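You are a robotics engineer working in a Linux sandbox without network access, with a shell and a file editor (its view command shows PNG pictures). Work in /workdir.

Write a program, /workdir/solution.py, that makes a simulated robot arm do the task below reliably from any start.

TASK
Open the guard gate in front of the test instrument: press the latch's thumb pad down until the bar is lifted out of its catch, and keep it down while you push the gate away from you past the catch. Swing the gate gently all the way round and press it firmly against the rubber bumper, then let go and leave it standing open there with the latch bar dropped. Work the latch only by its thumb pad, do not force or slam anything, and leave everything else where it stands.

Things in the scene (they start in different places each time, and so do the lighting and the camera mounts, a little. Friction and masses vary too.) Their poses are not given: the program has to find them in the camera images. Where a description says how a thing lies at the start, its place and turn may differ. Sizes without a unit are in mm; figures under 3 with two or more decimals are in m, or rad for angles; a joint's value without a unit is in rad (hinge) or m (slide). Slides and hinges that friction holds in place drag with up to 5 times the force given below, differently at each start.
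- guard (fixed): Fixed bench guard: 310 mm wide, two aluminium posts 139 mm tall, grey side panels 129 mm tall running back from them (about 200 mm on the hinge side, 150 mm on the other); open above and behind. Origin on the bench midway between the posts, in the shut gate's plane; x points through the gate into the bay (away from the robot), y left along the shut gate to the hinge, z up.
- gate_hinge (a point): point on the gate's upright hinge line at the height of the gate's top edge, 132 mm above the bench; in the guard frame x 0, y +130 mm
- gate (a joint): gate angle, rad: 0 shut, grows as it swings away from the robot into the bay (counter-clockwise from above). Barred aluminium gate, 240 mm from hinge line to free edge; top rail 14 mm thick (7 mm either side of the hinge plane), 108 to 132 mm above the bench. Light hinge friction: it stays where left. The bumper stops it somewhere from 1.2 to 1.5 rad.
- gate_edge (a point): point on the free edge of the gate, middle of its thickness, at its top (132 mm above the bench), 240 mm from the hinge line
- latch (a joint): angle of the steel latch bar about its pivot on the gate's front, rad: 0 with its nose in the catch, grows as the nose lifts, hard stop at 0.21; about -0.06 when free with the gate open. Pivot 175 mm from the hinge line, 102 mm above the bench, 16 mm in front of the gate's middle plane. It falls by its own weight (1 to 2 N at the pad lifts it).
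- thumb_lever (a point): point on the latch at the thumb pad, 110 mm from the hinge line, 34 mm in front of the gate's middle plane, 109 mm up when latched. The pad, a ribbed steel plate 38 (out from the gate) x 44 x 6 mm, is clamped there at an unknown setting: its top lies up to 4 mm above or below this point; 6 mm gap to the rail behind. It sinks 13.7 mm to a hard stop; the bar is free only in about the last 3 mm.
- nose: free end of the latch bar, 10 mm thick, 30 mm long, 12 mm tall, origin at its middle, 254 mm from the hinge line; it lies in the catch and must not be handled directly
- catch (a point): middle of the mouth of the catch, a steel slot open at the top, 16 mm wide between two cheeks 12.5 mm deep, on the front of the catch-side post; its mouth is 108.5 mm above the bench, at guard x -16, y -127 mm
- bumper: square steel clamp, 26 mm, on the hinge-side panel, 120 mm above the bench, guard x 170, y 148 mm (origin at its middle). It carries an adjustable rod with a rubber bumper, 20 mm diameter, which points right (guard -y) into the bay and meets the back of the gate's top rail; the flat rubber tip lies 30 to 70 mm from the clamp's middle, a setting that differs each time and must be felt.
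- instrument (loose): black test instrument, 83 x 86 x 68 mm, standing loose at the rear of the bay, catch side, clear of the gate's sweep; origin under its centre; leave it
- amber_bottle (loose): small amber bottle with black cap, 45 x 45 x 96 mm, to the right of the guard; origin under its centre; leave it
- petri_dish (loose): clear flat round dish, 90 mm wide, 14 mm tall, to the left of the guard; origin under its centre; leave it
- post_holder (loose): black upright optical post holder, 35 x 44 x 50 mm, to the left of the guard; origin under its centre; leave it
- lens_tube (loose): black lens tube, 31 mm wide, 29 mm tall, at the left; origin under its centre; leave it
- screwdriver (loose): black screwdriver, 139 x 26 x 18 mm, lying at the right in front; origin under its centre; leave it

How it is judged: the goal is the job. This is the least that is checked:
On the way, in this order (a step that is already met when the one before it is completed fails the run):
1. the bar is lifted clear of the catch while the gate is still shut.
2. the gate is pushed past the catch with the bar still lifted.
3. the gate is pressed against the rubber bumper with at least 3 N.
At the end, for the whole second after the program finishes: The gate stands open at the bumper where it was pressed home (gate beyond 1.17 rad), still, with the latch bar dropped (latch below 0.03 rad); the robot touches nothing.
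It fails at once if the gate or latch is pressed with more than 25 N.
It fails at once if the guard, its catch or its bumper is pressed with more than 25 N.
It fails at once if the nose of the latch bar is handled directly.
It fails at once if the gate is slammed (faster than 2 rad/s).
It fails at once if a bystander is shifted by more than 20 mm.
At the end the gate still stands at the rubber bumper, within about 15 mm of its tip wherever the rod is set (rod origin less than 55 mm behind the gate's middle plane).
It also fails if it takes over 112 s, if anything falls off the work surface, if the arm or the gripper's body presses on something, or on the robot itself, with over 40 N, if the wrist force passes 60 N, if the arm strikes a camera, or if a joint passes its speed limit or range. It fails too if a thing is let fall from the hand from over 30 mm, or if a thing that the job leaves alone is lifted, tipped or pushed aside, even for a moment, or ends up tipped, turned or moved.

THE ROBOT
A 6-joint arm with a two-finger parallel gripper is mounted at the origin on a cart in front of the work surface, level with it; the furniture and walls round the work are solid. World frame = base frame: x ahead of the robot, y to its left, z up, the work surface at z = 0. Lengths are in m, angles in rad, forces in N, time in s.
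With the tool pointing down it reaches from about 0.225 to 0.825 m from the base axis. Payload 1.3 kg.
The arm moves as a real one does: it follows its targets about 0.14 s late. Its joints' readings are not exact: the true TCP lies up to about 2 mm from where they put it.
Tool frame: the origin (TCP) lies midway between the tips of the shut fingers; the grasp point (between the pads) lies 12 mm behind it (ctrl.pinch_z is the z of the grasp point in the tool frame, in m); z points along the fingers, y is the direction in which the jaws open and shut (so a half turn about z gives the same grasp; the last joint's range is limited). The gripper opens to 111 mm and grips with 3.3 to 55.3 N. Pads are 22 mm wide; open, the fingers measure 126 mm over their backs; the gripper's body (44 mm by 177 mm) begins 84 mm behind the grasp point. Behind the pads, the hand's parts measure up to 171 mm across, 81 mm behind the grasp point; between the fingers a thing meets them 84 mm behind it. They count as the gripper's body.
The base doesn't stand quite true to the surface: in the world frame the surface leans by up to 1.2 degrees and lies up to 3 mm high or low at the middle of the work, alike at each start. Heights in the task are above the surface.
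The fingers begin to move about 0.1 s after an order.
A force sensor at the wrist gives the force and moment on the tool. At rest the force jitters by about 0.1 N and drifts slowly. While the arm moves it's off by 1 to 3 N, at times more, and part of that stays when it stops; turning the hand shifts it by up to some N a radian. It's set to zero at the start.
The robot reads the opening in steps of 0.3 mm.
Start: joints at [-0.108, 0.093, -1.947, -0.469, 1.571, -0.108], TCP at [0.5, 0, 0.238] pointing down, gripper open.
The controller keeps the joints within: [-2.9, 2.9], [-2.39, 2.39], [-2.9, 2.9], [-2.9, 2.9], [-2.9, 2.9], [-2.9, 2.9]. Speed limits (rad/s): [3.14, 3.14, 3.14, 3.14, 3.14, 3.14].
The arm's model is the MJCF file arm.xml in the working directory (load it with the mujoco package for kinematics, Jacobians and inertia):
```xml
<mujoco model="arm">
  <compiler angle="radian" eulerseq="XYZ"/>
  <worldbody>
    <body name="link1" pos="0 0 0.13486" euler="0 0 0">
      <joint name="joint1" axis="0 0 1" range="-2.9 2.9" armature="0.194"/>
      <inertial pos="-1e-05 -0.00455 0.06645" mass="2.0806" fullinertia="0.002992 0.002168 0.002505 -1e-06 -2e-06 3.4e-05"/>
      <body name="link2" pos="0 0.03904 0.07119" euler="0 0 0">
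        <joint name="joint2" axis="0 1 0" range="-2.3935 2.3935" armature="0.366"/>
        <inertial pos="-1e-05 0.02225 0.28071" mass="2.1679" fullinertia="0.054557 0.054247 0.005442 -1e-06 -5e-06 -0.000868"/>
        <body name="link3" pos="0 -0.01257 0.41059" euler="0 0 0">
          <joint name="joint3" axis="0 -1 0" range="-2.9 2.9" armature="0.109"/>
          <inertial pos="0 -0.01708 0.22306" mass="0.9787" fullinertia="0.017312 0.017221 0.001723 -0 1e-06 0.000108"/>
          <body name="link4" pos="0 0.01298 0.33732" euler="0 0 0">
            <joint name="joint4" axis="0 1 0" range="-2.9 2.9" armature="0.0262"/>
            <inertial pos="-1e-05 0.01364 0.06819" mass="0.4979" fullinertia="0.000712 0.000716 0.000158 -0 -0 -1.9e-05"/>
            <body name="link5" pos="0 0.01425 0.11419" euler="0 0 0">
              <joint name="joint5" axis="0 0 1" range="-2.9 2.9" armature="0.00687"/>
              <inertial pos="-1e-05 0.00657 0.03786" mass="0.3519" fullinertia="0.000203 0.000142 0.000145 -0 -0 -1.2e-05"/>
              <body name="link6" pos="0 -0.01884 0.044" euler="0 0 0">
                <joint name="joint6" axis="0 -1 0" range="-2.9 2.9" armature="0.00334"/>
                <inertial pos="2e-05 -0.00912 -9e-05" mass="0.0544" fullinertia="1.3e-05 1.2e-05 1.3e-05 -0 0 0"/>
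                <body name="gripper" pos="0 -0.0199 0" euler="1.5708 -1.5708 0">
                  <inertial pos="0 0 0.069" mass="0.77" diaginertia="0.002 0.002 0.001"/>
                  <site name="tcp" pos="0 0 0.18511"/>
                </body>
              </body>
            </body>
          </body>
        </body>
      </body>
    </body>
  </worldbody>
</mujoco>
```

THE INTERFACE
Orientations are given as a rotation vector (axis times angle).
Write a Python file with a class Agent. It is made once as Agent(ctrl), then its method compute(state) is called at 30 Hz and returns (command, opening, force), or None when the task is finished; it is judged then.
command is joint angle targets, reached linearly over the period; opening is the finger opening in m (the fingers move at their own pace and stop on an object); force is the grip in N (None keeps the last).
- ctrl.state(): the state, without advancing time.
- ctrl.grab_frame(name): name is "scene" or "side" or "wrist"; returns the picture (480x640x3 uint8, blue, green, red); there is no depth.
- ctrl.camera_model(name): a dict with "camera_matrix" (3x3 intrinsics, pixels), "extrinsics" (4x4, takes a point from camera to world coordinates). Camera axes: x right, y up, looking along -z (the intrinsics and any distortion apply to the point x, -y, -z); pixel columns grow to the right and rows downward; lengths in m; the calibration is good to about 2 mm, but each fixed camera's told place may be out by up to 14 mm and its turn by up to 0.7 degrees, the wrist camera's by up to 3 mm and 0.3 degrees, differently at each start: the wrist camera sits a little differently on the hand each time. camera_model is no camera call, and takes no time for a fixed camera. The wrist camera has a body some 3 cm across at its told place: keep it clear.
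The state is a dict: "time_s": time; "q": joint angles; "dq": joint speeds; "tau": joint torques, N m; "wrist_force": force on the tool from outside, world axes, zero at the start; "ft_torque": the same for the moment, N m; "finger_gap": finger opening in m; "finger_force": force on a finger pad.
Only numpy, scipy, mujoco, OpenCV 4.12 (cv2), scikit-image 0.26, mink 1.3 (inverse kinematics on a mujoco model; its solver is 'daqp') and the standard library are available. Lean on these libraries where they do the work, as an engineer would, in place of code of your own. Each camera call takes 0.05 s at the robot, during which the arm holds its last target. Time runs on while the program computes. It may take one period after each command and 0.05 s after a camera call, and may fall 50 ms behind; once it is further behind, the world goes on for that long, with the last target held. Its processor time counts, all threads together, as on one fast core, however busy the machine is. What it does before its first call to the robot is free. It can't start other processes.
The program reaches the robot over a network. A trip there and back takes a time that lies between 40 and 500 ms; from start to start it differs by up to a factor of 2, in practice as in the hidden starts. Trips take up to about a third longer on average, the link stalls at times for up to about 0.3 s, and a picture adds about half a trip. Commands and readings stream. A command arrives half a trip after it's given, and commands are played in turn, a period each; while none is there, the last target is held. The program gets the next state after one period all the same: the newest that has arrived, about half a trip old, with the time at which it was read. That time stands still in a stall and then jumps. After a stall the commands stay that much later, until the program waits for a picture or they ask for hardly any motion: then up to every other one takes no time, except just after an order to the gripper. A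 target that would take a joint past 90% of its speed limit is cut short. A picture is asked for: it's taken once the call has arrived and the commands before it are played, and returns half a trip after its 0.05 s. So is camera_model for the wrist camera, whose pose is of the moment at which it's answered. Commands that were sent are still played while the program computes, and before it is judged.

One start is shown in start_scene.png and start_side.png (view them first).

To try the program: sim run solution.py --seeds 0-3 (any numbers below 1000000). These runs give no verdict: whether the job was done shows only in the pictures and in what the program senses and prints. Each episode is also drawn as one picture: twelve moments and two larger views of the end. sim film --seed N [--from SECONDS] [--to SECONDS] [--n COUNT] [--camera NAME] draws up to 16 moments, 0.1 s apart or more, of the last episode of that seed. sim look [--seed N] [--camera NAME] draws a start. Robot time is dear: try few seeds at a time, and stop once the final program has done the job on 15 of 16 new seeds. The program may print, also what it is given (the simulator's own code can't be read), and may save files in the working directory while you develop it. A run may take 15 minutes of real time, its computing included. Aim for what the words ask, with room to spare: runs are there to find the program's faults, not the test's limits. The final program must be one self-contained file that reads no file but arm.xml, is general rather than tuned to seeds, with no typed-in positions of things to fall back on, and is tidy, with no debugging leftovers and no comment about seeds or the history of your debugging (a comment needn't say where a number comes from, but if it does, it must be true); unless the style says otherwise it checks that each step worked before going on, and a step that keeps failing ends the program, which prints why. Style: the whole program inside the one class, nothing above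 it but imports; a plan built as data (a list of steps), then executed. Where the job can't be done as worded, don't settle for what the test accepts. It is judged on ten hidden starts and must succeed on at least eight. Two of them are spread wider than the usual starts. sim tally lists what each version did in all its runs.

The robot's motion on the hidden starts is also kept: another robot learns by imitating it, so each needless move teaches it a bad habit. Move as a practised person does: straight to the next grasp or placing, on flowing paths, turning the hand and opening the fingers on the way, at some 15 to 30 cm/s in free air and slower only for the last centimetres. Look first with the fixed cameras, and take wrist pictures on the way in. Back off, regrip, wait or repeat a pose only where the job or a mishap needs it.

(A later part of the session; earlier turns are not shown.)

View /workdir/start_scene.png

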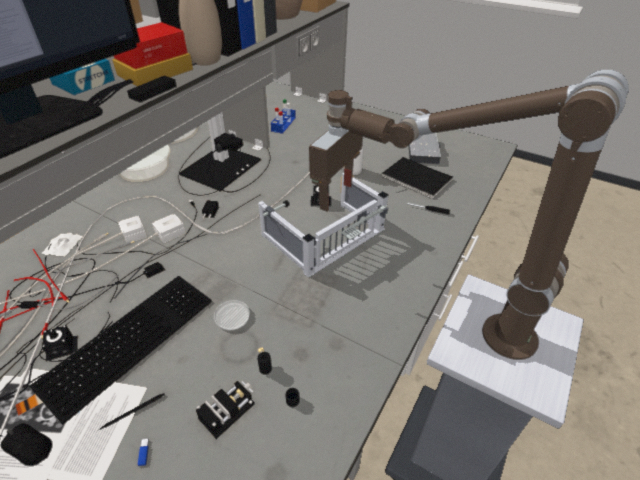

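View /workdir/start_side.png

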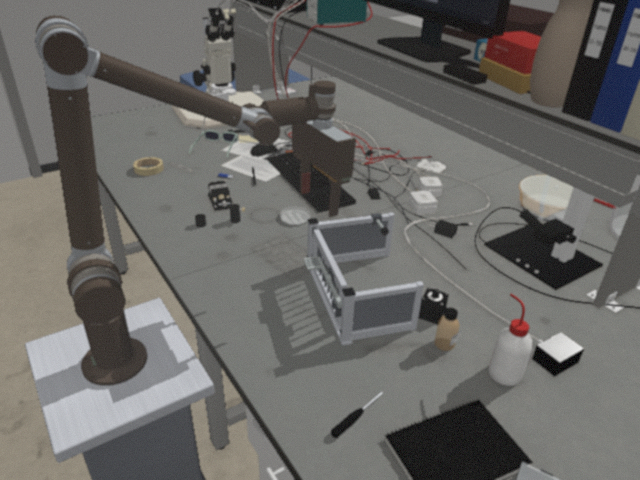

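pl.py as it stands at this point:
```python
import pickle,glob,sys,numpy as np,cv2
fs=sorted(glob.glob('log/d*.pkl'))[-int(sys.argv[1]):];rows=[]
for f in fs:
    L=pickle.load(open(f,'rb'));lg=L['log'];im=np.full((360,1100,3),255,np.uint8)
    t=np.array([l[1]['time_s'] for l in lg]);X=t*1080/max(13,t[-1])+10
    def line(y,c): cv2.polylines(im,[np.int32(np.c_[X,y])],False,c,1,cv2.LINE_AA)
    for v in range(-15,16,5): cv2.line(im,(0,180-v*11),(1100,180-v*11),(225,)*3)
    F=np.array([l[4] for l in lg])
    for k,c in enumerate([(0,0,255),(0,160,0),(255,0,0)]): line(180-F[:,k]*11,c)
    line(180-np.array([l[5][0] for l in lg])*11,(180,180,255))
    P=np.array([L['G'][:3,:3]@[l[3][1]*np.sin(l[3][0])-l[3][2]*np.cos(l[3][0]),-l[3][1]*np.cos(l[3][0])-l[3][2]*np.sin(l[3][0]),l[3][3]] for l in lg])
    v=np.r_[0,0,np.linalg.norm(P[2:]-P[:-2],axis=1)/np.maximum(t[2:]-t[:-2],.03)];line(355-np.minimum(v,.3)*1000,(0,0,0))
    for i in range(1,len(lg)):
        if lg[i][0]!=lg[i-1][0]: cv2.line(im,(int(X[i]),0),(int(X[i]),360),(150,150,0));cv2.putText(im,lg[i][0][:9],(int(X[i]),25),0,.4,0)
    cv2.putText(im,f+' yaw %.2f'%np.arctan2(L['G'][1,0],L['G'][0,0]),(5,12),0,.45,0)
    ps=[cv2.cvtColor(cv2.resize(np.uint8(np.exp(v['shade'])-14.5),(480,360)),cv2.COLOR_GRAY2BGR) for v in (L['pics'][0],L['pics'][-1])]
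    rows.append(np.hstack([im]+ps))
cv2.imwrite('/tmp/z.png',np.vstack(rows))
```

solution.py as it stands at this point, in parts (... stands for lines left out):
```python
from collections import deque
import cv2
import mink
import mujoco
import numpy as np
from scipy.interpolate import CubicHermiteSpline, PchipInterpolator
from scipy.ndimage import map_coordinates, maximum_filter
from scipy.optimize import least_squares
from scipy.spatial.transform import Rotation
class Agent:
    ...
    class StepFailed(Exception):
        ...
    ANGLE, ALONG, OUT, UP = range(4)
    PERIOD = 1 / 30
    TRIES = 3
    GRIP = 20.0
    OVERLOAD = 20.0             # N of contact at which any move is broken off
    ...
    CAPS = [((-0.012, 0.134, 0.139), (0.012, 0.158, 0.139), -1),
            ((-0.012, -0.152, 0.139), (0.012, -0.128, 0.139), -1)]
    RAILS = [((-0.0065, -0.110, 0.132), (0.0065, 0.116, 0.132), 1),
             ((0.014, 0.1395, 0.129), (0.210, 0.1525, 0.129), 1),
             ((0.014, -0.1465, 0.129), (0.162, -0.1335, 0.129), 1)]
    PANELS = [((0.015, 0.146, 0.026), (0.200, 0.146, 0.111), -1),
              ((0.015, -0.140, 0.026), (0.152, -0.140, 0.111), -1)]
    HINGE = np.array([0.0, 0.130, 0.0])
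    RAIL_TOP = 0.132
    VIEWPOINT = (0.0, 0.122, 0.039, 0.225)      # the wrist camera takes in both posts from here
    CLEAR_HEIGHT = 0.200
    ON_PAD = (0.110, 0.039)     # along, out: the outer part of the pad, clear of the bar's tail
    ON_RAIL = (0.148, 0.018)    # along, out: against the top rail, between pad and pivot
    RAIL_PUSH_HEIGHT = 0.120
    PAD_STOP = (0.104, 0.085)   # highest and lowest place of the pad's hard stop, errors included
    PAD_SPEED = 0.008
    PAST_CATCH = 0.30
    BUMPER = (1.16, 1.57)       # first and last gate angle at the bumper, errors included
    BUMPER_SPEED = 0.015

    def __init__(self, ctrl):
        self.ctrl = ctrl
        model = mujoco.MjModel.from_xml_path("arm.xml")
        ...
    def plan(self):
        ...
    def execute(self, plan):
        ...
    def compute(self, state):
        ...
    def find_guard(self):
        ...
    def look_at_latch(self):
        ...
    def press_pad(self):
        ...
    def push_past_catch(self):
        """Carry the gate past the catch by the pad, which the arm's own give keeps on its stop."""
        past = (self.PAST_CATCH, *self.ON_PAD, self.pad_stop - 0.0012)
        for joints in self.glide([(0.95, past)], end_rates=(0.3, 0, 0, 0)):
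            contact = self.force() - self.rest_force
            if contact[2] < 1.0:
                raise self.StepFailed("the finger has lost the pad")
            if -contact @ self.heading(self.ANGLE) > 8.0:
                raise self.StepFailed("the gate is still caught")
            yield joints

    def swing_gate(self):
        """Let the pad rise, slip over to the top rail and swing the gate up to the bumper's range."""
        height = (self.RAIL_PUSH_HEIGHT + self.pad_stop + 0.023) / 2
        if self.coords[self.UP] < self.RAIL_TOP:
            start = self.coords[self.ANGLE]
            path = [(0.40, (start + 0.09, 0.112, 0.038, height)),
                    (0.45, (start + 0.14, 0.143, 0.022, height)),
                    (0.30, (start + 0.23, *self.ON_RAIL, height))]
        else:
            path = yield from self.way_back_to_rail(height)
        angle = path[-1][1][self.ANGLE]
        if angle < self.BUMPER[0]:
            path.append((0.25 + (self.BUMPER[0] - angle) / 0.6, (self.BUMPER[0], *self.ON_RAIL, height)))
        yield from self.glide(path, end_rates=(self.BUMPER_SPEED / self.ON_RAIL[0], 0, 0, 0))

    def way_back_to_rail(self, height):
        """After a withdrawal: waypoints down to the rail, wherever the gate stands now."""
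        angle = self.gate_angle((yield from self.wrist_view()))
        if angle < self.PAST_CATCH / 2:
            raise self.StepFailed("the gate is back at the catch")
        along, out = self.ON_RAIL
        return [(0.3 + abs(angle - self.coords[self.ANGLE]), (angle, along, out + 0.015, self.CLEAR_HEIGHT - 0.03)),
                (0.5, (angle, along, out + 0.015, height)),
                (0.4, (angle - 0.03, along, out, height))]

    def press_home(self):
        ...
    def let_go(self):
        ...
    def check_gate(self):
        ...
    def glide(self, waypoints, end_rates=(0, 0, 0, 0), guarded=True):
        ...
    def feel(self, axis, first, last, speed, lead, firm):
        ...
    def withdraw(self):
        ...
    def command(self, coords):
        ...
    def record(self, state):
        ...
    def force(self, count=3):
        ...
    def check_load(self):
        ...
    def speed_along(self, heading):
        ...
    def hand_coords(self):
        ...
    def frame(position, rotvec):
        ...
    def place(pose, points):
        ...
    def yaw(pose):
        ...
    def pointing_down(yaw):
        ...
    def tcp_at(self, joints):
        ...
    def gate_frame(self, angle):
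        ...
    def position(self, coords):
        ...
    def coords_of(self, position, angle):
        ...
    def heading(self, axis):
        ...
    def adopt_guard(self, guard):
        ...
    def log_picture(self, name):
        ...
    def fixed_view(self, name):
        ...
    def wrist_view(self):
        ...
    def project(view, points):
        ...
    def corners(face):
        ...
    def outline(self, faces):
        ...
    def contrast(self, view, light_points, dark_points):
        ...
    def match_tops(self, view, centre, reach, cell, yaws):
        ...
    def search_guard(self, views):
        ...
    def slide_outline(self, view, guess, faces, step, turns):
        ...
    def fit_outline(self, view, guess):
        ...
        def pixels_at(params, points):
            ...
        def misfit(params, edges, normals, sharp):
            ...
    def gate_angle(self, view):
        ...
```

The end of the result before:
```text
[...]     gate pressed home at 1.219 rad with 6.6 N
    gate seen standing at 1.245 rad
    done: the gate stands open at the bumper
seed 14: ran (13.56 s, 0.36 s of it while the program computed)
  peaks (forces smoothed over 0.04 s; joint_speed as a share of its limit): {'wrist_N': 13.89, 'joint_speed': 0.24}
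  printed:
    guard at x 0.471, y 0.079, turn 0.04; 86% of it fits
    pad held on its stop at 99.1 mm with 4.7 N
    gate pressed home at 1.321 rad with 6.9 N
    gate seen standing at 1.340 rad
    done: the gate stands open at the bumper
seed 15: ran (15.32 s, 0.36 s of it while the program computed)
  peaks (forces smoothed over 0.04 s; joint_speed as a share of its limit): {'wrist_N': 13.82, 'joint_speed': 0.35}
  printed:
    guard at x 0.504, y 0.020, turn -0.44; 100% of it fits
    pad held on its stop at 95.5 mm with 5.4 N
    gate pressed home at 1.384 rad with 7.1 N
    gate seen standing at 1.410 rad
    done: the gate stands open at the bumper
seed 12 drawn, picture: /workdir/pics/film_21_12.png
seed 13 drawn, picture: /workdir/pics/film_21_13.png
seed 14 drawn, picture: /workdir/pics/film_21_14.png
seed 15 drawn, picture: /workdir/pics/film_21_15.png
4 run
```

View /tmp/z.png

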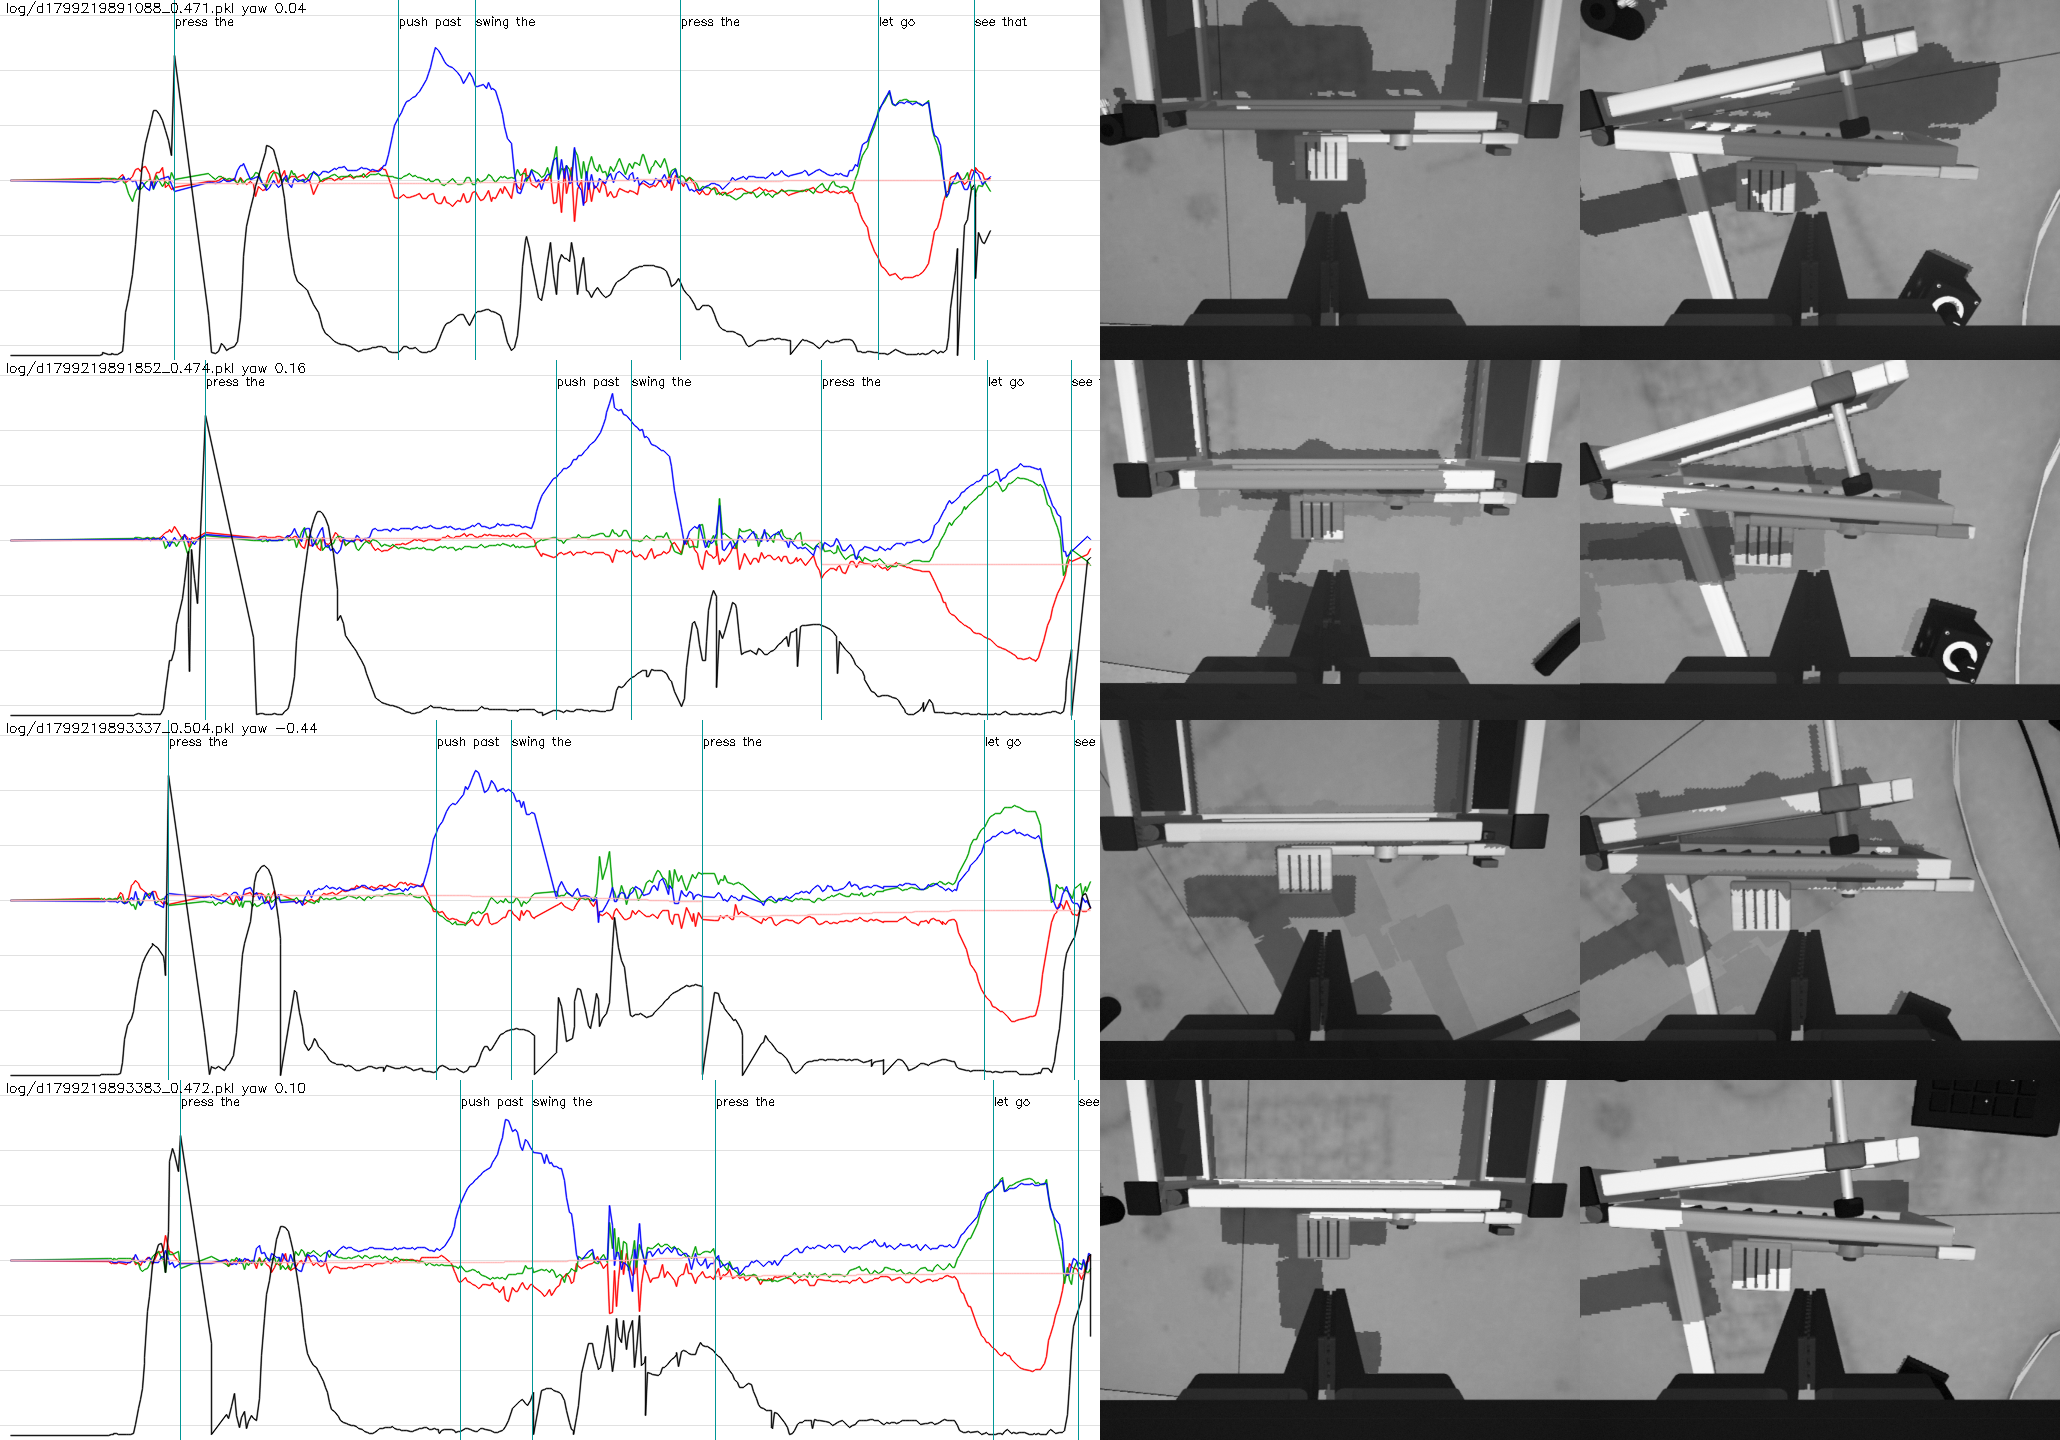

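```bash
cd /workdir; sim film --seed 12 --from 7.6 --to 10.0 --n 16 --camera wrist; python - <<'E'
import pickle,glob,numpy as np
np.set_printoptions(precision=1,suppress=True,linewidth=170)
L=pickle.load(open(sorted(glob.glob('log/d*0.472.pkl'))[-1],'rb'))
for l in L['log']:
    if 7.9<l[1]['time_s']<9.9:
        def c(x): 
            rho=np.hypot(x[1],x[2]);return '%.3f %.1f %.1f'%(x[0]-np.arctan2(x[2],x[1])+np.arcsin(.018/rho),rho*1000,x[3]*1000)
        print('%.2f'%l[1]['time_s'],c(l[2]),'|',c(l[3]),l[4],l[1]['dq']*10)
E
```

```text
picture: /workdir/pics/part_0_12.png
7.92 0.448 146.8 119.1 | 0.225 119.0 115.6 [-0.2  0.1  0.1] [-0.8 -0.   1.5  1.  -0.2 -2. ]
7.96 0.462 147.4 119.1 | 0.240 120.7 117.2 [-0.7  0.5  0. ] [-0.9 -0.   1.8  0.8 -0.1 -2. ]
8.01 0.476 148.0 119.1 | 0.272 123.7 120.0 [-0.3 -0.3  0.1] [-1.1  0.6  2.4  0.7 -0.1 -2.1]
8.04 0.490 148.4 119.1 | 0.286 124.1 120.3 [-4.9  3.4  5. ] [-1.1  1.   1.3  1.4  2.8 -1.3]
8.07 0.504 148.8 119.1 | 0.301 125.4 119.9 [-4.8  1.1  3.2] [-1.   1.2  2.7  3.5  3.6 -3.8]
8.10 0.518 149.0 119.1 | 0.315 126.4 120.0 [-0.9  2.9 -0.5] [-0.3  1.3  2.3  0.1 -4.4 -2.5]
8.13 0.530 149.1 119.1 | 0.332 130.3 120.6 [-4.2  0.3  0.6] [-0.7  1.1  2.7  2.9  3.3 -4.4]
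8.17 0.542 149.1 119.1 | 0.353 130.1 120.5 [-1.8  2.1  0.7] [-0.7  1.6  2.7  1.6  2.6 -2.1]
8.20 0.556 149.1 119.1 | 0.372 132.8 120.6 [ 0.8 -0.3 -0.8] [-0.3  1.5  2.8  1.2 -4.2 -2. ]
8.23 0.570 149.1 119.1 | 0.386 135.7 121.0 [-1.3  1.7 -0.2] [-1.4  1.   1.9  1.2  4.1 -3. ]
8.27 0.585 149.1 119.1 | 0.402 136.3 120.8 [ 0.6  1.5 -0.4] [-0.8  1.7  2.4  0.5 -2.5 -1.7]
8.30 0.601 149.1 119.1 | 0.410 141.1 120.7 [-0.2 -1.  -0.7] [-0.9  1.2  2.   0.7 -3.4 -1.9]
8.34 0.618 149.1 119.1 | 0.417 144.3 120.5 [-1.4  0.6 -2.9] [-1.5  1.   1.4  0.8  3.7 -1.9]
8.38 0.636 149.1 119.1 | 0.431 144.8 119.9 [-1.3  1.8  1. ] [-1.1  1.6  2.3  1.6  1.1 -2.6]
8.41 0.654 149.1 119.1 | 0.437 148.8 119.6 [ 0.1 -0.7  0. ] [-0.8  1.2  2.1  1.  -3.4 -2.3]
8.44 0.672 149.1 119.1 | 0.440 152.4 119.6 [-4.7  1.4  3.3] [-0.2  0.7  1.9  2.9  1.7 -3. ]
8.47 0.692 149.1 119.1 | 0.454 152.2 119.5 [-2.1  0.9  1.1] [ 0.6  1.4  2.3  1.2 -0.2 -2.2]
8.51 0.711 149.1 119.1 | 0.472 152.1 119.5 [-0.4 -0.1 -0.1] [ 0.2  1.2  2.1  0.9  0.9 -3.1]
8.52 0.731 149.1 119.1 | 0.476 152.1 119.5 [-0.9 -0.1 -0.4] [ 0.1  1.2  2.   0.9  1.  -3.4]
8.52 0.752 149.1 119.1 | 0.476 152.1 119.5 [-0.9 -0.1 -0.4] [ 0.1  1.2  2.   0.9  1.  -3.4]
8.55 0.772 149.1 119.1 | 0.489 152.1 119.4 [-1.2  1.1  0.7] [-0.1  1.1  1.8  0.8  1.3 -5.3]
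8.58 0.793 149.1 119.1 | 0.502 152.1 119.3 [-2.   1.1  0.7] [-0.1  1.1  1.7  0.8  1.4 -2. ]
8.62 0.814 149.1 119.1 | 0.516 152.2 119.2 [-1.7  1.   0.3] [ 0.3  1.1  1.8  0.8  0.3 -2.8]
8.69 0.834 149.1 119.1 | 0.545 152.3 119.1 [-1.6  1.5  1. ] [ 0.4  1.1  1.9  0.7  0.3 -3.6]
8.72 0.855 149.1 119.1 | 0.560 152.2 119.0 [-1.   1.2  0.6] [ 0.5  1.2  1.9  0.8  0.2 -3.9]
8.75 0.876 149.1 119.1 | 0.571 152.3 119.0 [-0.4  1.2  0.6] [ 0.5  1.2  2.   0.8  0.  -4.1]
8.78 0.896 149.1 119.1 | 0.586 152.3 119.0 [-1.6  1.4  0.9] [ 0.6  1.2  2.1  0.9 -0.  -4.2]
8.82 0.916 149.1 119.1 | 0.602 152.3 119.0 [-1.   1.4  1.2] [ 0.6  1.3  2.1  0.9  0.1 -4.4]
8.88 0.936 149.1 119.1 | 0.631 152.3 118.9 [-1.5  1.   0.6] [ 0.7  1.4  2.3  1.  -0.1 -4.6]
8.91 0.956 149.1 119.1 | 0.649 152.3 118.8 [-1.9  1.3  1.2] [ 0.7  1.4  2.3  1.  -0.  -4.7]
8.94 0.975 149.1 119.1 | 0.667 152.3 118.8 [-2.4  0.9  1. ] [ 0.8  1.4  2.4  1.  -0.1 -4.9]
8.94 0.993 149.1 119.1 | 0.667 152.3 118.8 [-2.4  1.   1. ] [ 0.8  1.4  2.4  1.  -0.1 -4.9]
8.97 1.011 149.1 119.1 | 0.680 152.4 118.8 [-1.6  1.1  0.5] [ 0.8  1.4  2.4  1.  -0.1 -4.9]
9.00 1.028 149.1 119.1 | 0.699 152.4 118.7 [-1.4  0.8  0.4] [ 0.8  1.5  2.4  1.  -0.2 -5. ]
9.03 1.045 149.1 119.1 | 0.717 152.5 118.7 [-1.3  0.6  0.6] [ 0.9  1.5  2.5  1.  -0.3 -5.1]
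9.07 1.061 149.1 119.1 | 0.735 152.8 118.6 [-0.3  0.2  0.6] [ 0.9  1.5  2.5  1.  -0.6 -5.1]
9.10 1.076 149.1 119.1 | 0.752 153.2 118.5 [-1.2  0.4  0.2] [ 0.9  1.5  2.5  1.  -1.  -5.2]
9.13 1.090 149.1 119.1 | 0.768 153.9 118.5 [-1.3  0.1 -0.9] [ 1.   1.5  2.5  1.  -1.4 -5.2]
9.19 1.103 149.1 119.1 | 0.798 154.4 118.4 [-2.2  1.2  0.6] [ 0.9  1.5  2.6  1.1  0.1 -5.2]
9.22 1.115 149.1 119.1 | 0.819 154.4 118.4 [-1.6  0.5 -0.1] [ 1.1  1.4  2.5  1.  -0.1 -5.1]
9.26 1.125 149.1 119.1 | 0.838 154.4 118.3 [-1.3  0.5 -0.5] [ 1.   1.4  2.4  1.  -0.  -5.1]
9.29 1.135 149.1 119.1 | 0.857 154.4 118.3 [-1.   0.7 -0.4] [ 1.   1.4  2.3  1.   0.1 -5. ]
9.32 1.143 149.1 119.1 | 0.877 154.3 118.3 [-1.6  0.8  0.1] [ 1.   1.3  2.3  1.  -0.1 -4.9]
9.36 1.150 149.1 119.1 | 0.895 154.4 118.3 [-1.6  0.8 -0.8] [ 1.   1.3  2.2  0.9 -0.  -4.8]
9.40 1.156 149.1 119.1 | 0.919 154.3 118.2 [-1.5  0.7 -0.3] [ 1.   1.2  2.1  0.9 -0.  -4.7]
9.43 1.160 149.1 119.1 | 0.937 154.3 118.2 [-1.8  1.  -0.3] [ 1.   1.2  2.1  0.9 -0.1 -4.5]
9.47 1.163 149.1 119.1 | 0.954 154.3 118.1 [-1.3  0.3  0.1] [ 1.   1.1  2.   0.8 -0.  -4.4]
9.50 1.167 149.1 119.1 | 0.971 154.3 118.1 [-0.7 -0.   0.4] [ 0.9  1.1  1.9  0.8 -0.  -4.2]
9.53 1.170 149.1 119.1 | 0.987 154.3 118.2 [-1.8 -0.  -0.7] [ 0.9  1.   1.8  0.8 -0.  -4.1]
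9.57 1.174 149.1 119.1 | 1.002 154.3 118.1 [-1.3 -0.5 -0.4] [ 0.9  1.   1.7  0.7 -0.  -3.9]
9.58 1.177 149.1 119.1 | 1.010 154.2 118.1 [-1.4 -0.6 -0.5] [ 0.9  0.9  1.7  0.7 -0.  -3.8]
9.62 1.180 149.1 119.1 | 1.024 154.3 118.1 [-1.3 -1.  -0.3] [ 0.8  0.9  1.5  0.7 -0.  -3.5]
9.65 1.184 149.1 119.1 | 1.038 154.3 118.1 [-0.9 -0.2 -0.4] [ 0.8  0.8  1.4  0.6 -0.  -3.3]
9.68 1.187 149.1 119.1 | 1.050 154.3 118.1 [-1.6 -0.8 -0.9] [ 0.7  0.8  1.3  0.6 -0.  -3.1]
9.72 1.190 149.1 119.1 | 1.062 154.2 118.1 [-1.6 -0.9 -0.8] [ 0.7  0.7  1.2  0.5 -0.  -2.5]
9.75 1.194 149.1 119.1 | 1.073 154.2 118.1 [-1.4 -1.1 -0.7] [ 0.7  0.6  1.1  0.5 -0.2 -2.1]
9.78 1.197 149.1 119.1 | 1.083 154.2 118.1 [-1.7 -1.5 -1.3] [ 0.7  0.5  1.   0.4 -0.1 -0.6]
9.83 1.201 149.1 119.1 | 1.099 153.8 118.2 [-1.5 -1.2 -0.9] [ 0.6  0.4  0.8  0.2  0.2 -3.3]
9.87 1.201 149.1 119.1 | 1.110 153.5 118.5 [-1.8 -1.5 -0.6] [ 0.6  0.3  0.7  0.2  0.4 -0.6]
```

View /workdir/pics/part_0_12.png

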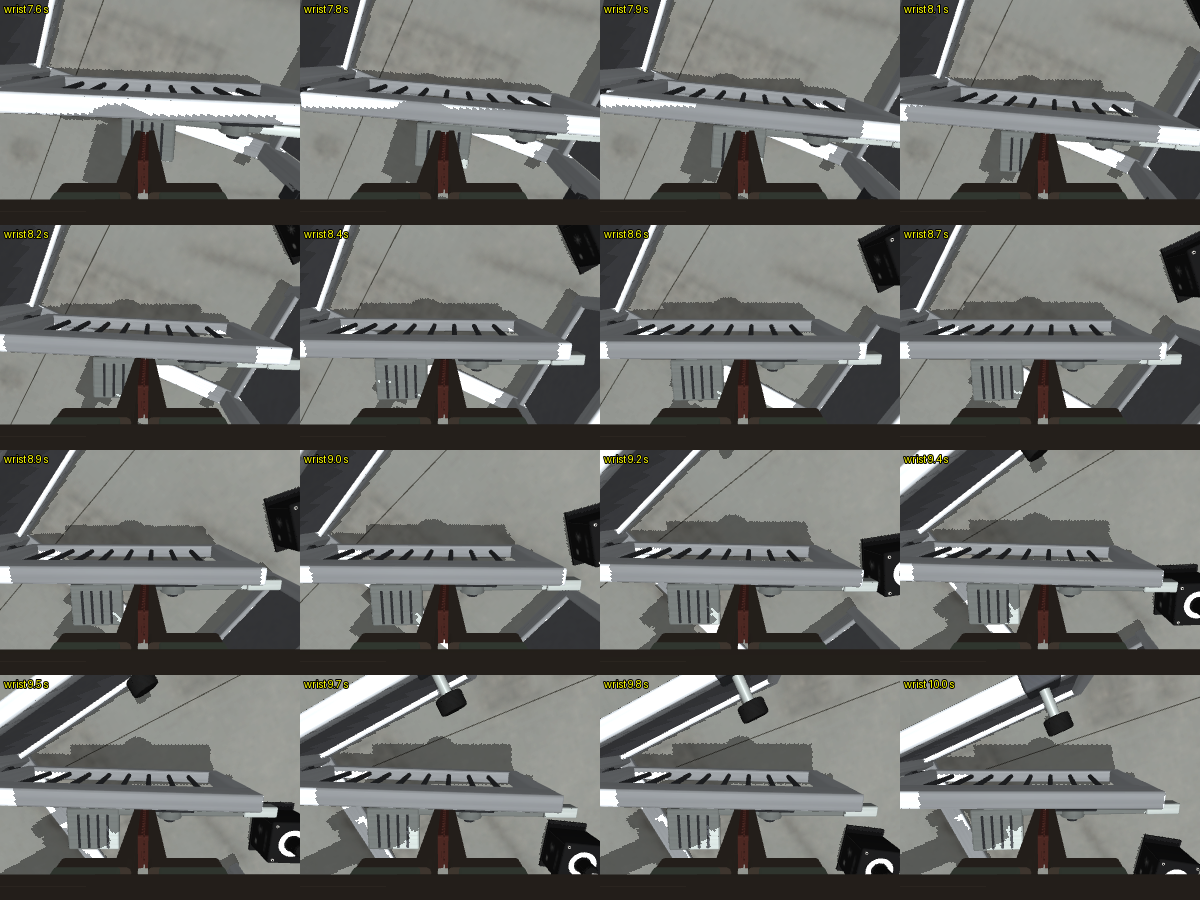

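```bash
cd /workdir; python - <<'E'
s=open('solution.py').read()
def R(a,b):
    global s
    assert s.count(a)==1,a
    s=s.replace(a,b)
R('''(0.40, (start + 0.09, 0.112, 0.038, height)),
                    (0.45, (start + 0.14, 0.143, 0.022, height)),
                    (0.30, (start + 0.23, *self.ON_RAIL, height))]''','''(0.35, (start + 0.04, 0.116, 0.039, height)),
                    (0.35, (start + 0.05, 0.146, 0.036, height)),
                    (0.55, (start + 0.15, *self.ON_RAIL, height))]''')
R("PAST_CATCH = 0.30","PAST_CATCH = 0.40")
R("[(0.95, past)], end_rates=(0.3, 0, 0, 0)","[(1.15, past)], end_rates=(0.25, 0, 0, 0)")
R("angle < self.PAST_CATCH / 2","angle < 0.15")
open('solution.py','w').write(s)
E
cat solution.py tail.py > dev.py; sim run dev.py --seeds 12,16,17,18; python pl.py 4; sim film --seed 12 --from 5.2 --to 9.0 --n 16 --camera wrist
```

View /tmp/z.png

```bash
cd /workdir; ls -t pics | head -3
```

```text
seed 12: ran (16.68 s, 0.36 s of it while the program computed)
  peaks (forces smoothed over 0.04 s; joint_speed as a share of its limit): {'wrist_N': 15.76, 'joint_speed': 0.24}
  printed:
    guard at x 0.472, y 0.102, turn 0.10; 100% of it fits
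    pad held on its stop at 95.2 mm with 4.9 N
    gate pressed home at 1.392 rad with 6.8 N
    gate seen standing at 1.415 rad
    done: the gate stands open at the bumper
seed 16: ran (18.04 s, 0.35 s of it while the program computed)
  peaks (forces smoothed over 0.04 s; joint_speed as a share of its limit): {'wrist_N': 13.87, 'joint_speed': 0.24}
  printed:
    guard at x 0.465, y -0.092, turn -0.02; 95% of it fits
    pad held on its stop at 96.6 mm with 4.6 N
    gate pressed home at 1.418 rad with 6.5 N
    gate seen standing at 1.430 rad
    done: the gate stands open at the bumper
seed 17: ran (15.6 s, 0.34 s of it while the program computed)
  peaks (forces smoothed over 0.04 s; joint_speed as a share of its limit): {'wrist_N': 12.37, 'joint_speed': 0.23}
  printed:
    guard at x 0.491, y -0.093, turn -0.39; 100% of it fits
    pad held on its stop at 92.7 mm with 5.6 N
    gate pressed home at 1.333 rad with 6.5 N
    gate seen standing at 1.365 rad
    done: the gate stands open at the bumper
seed 18: ran (14.16 s, 0.37 s of it while the program computed)
  peaks (forces smoothed over 0.04 s; joint_speed as a share of its limit): {'wrist_N': 14.96, 'joint_speed': 0.24}
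  printed:
    guard at x 0.463, y 0.070, turn 0.13; 84% of it fits
    pad held on its stop at 99.1 mm with 5.0 N
    gate pressed home at 1.306 rad with 6.7 N
    gate seen standing at 1.315 rad
    done: the gate stands open at the bumper
seed 12 drawn, picture: /workdir/pics/film_25_12.png
seed 16 drawn, picture: /workdir/pics/film_25_16.png
seed 17 drawn, picture: /workdir/pics/film_25_17.png
seed 18 drawn, picture: /workdir/pics/film_25_18.png
4 run
picture: /workdir/pics/part_1_12.png
```

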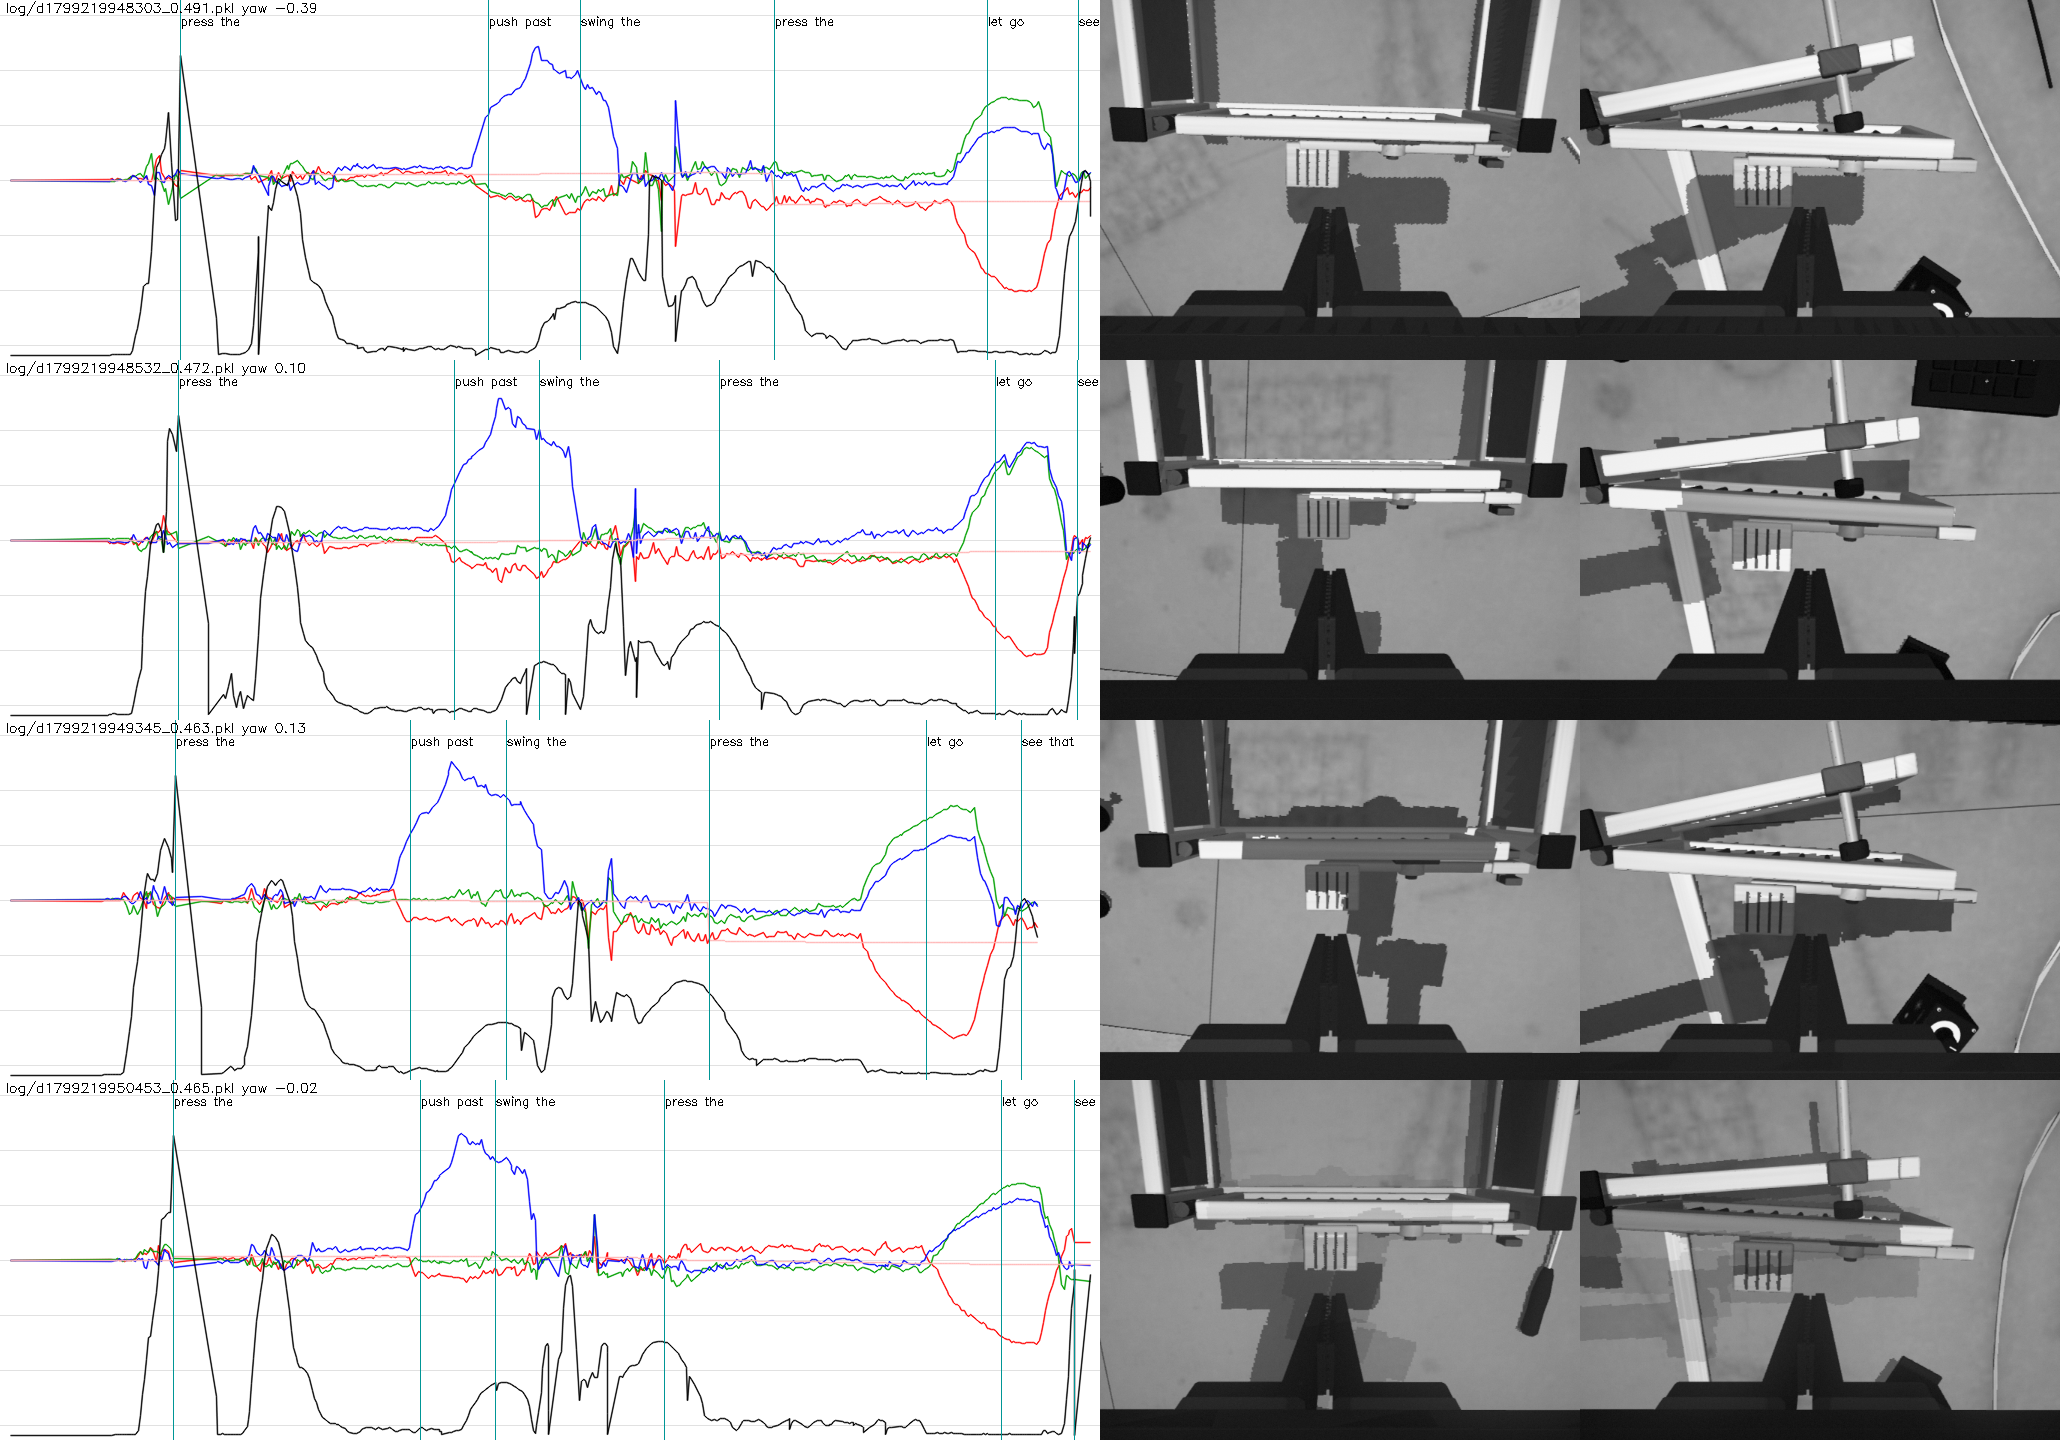

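```text
part_1_12.png
film_25_18.png
film_25_17.png
```

View /workdir/pics/part_1_12.png

```bash
cd /workdir; sim film --seed 17 --from 8.8 --to 10.3 --n 16 --camera wrist
```

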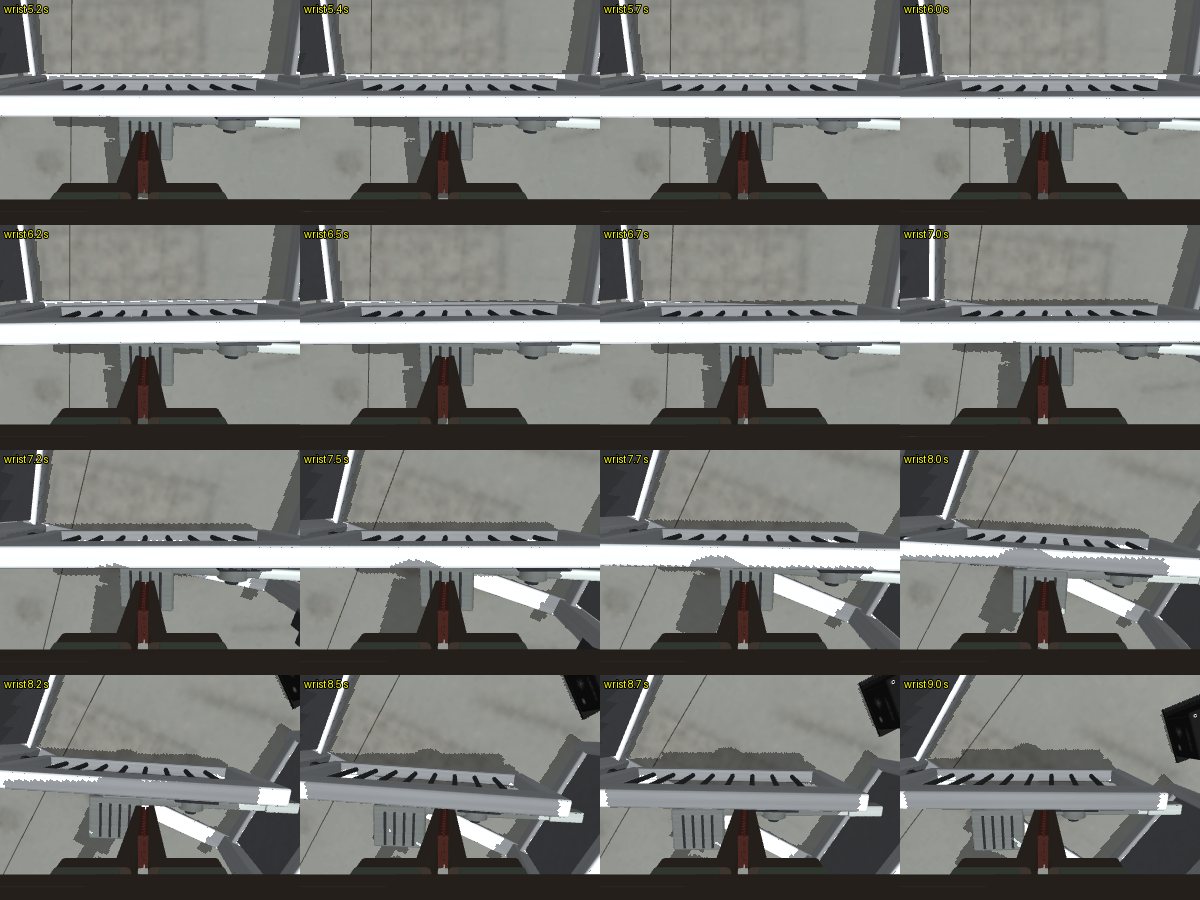

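```text
picture: /workdir/pics/part_2_17.png
```

View /workdir/pics/part_2_17.png

```bash
cd /workdir; python - <<'E'
import pickle,glob,numpy as np
np.set_printoptions(precision=1,suppress=True,linewidth=170)
for f in sorted(glob.glob('log/d*.pkl'))[-4:]:
  L=pickle.load(open(f,'rb'));lg=[l for l in L['log'] if l[0] in('swing the gate','push past the catch')]
  t,i=np.unique([l[1]['time_s'] for l in lg],return_index=True);c=np.array([lg[k][3] for k in i]);F=np.array([lg[k][4] for k in i])
  a=c[:,0]-np.arctan2(c[:,2],c[:,1])+np.arcsin(.018/np.hypot(c[:,1],c[:,2]))
  w=np.diff(a)/np.diff(t);k=np.argmin(np.where(c[:,3]>.112,F[:,0],9))
  print(f,'tap t',t[k],'angle %.2f'%a[k],'w around',w[k-5:k+6].round(2).tolist(),'max %.2f'%w.max())
E
```

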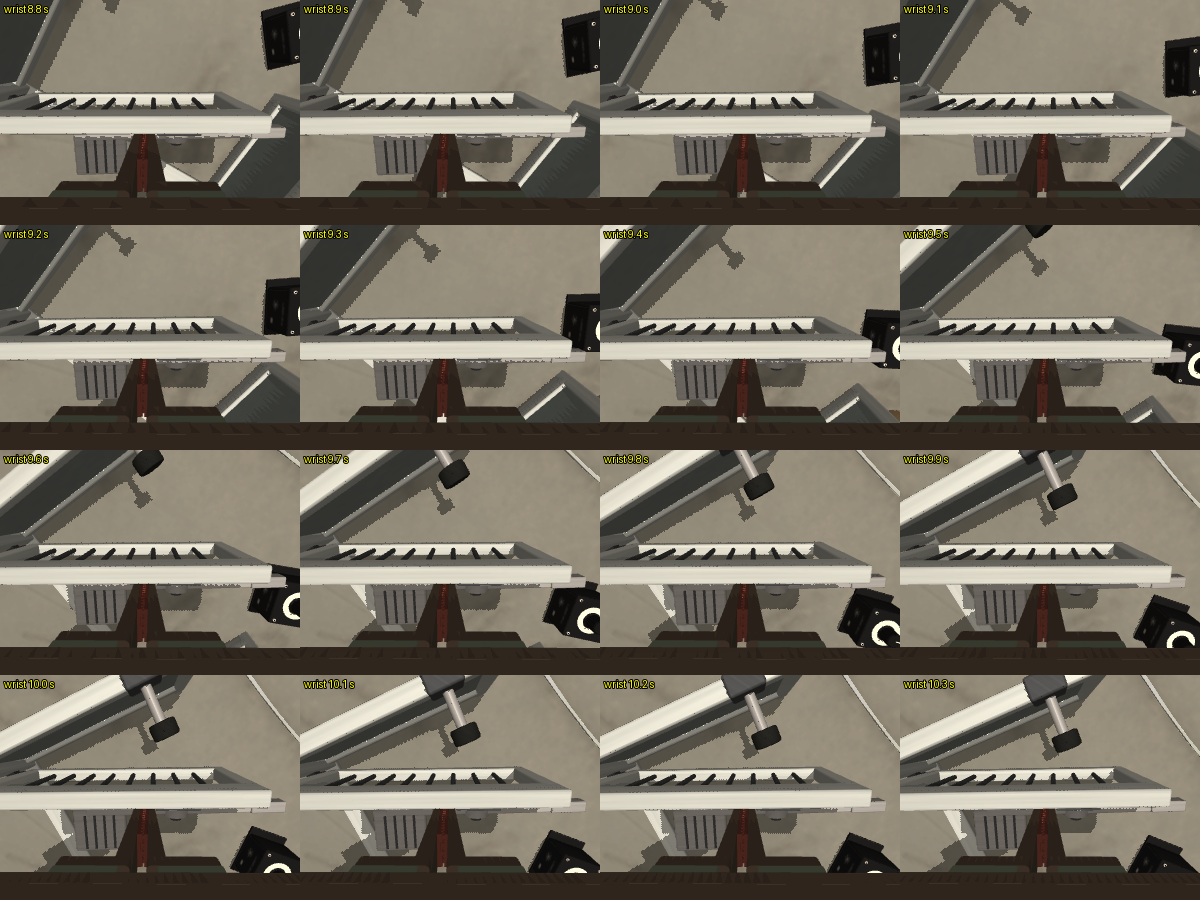

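```text
log/d1799219948303_0.491.pkl tap t 8.4667 angle 0.37 w around [0.27, 0.27, 0.35, 0.33, 0.29, 0.41, 0.42, 0.48, 0.53, 0.51, 0.46] max 0.63
log/d1799219948532_0.472.pkl tap t 8.5083 angle 0.39 w around [0.33, 0.41, 0.45, 0.34, 0.35, 0.4, 0.48, 0.47, 0.48, 0.48, 0.46] max 0.62
log/d1799219949345_0.463.pkl tap t 7.2417 angle 0.40 w around [0.28, 0.3, 0.32, 0.28, 0.29, 0.52, 0.55, 0.5, 0.53, 0.52, 0.47] max 0.63
log/d1799219950453_0.465.pkl tap t 9.2583 angle 0.67 w around [0.45, 0.46, 0.47, 0.46, 0.48, 0.48, 0.52, 0.55, 0.57, 0.58, 0.61] max 0.63
```

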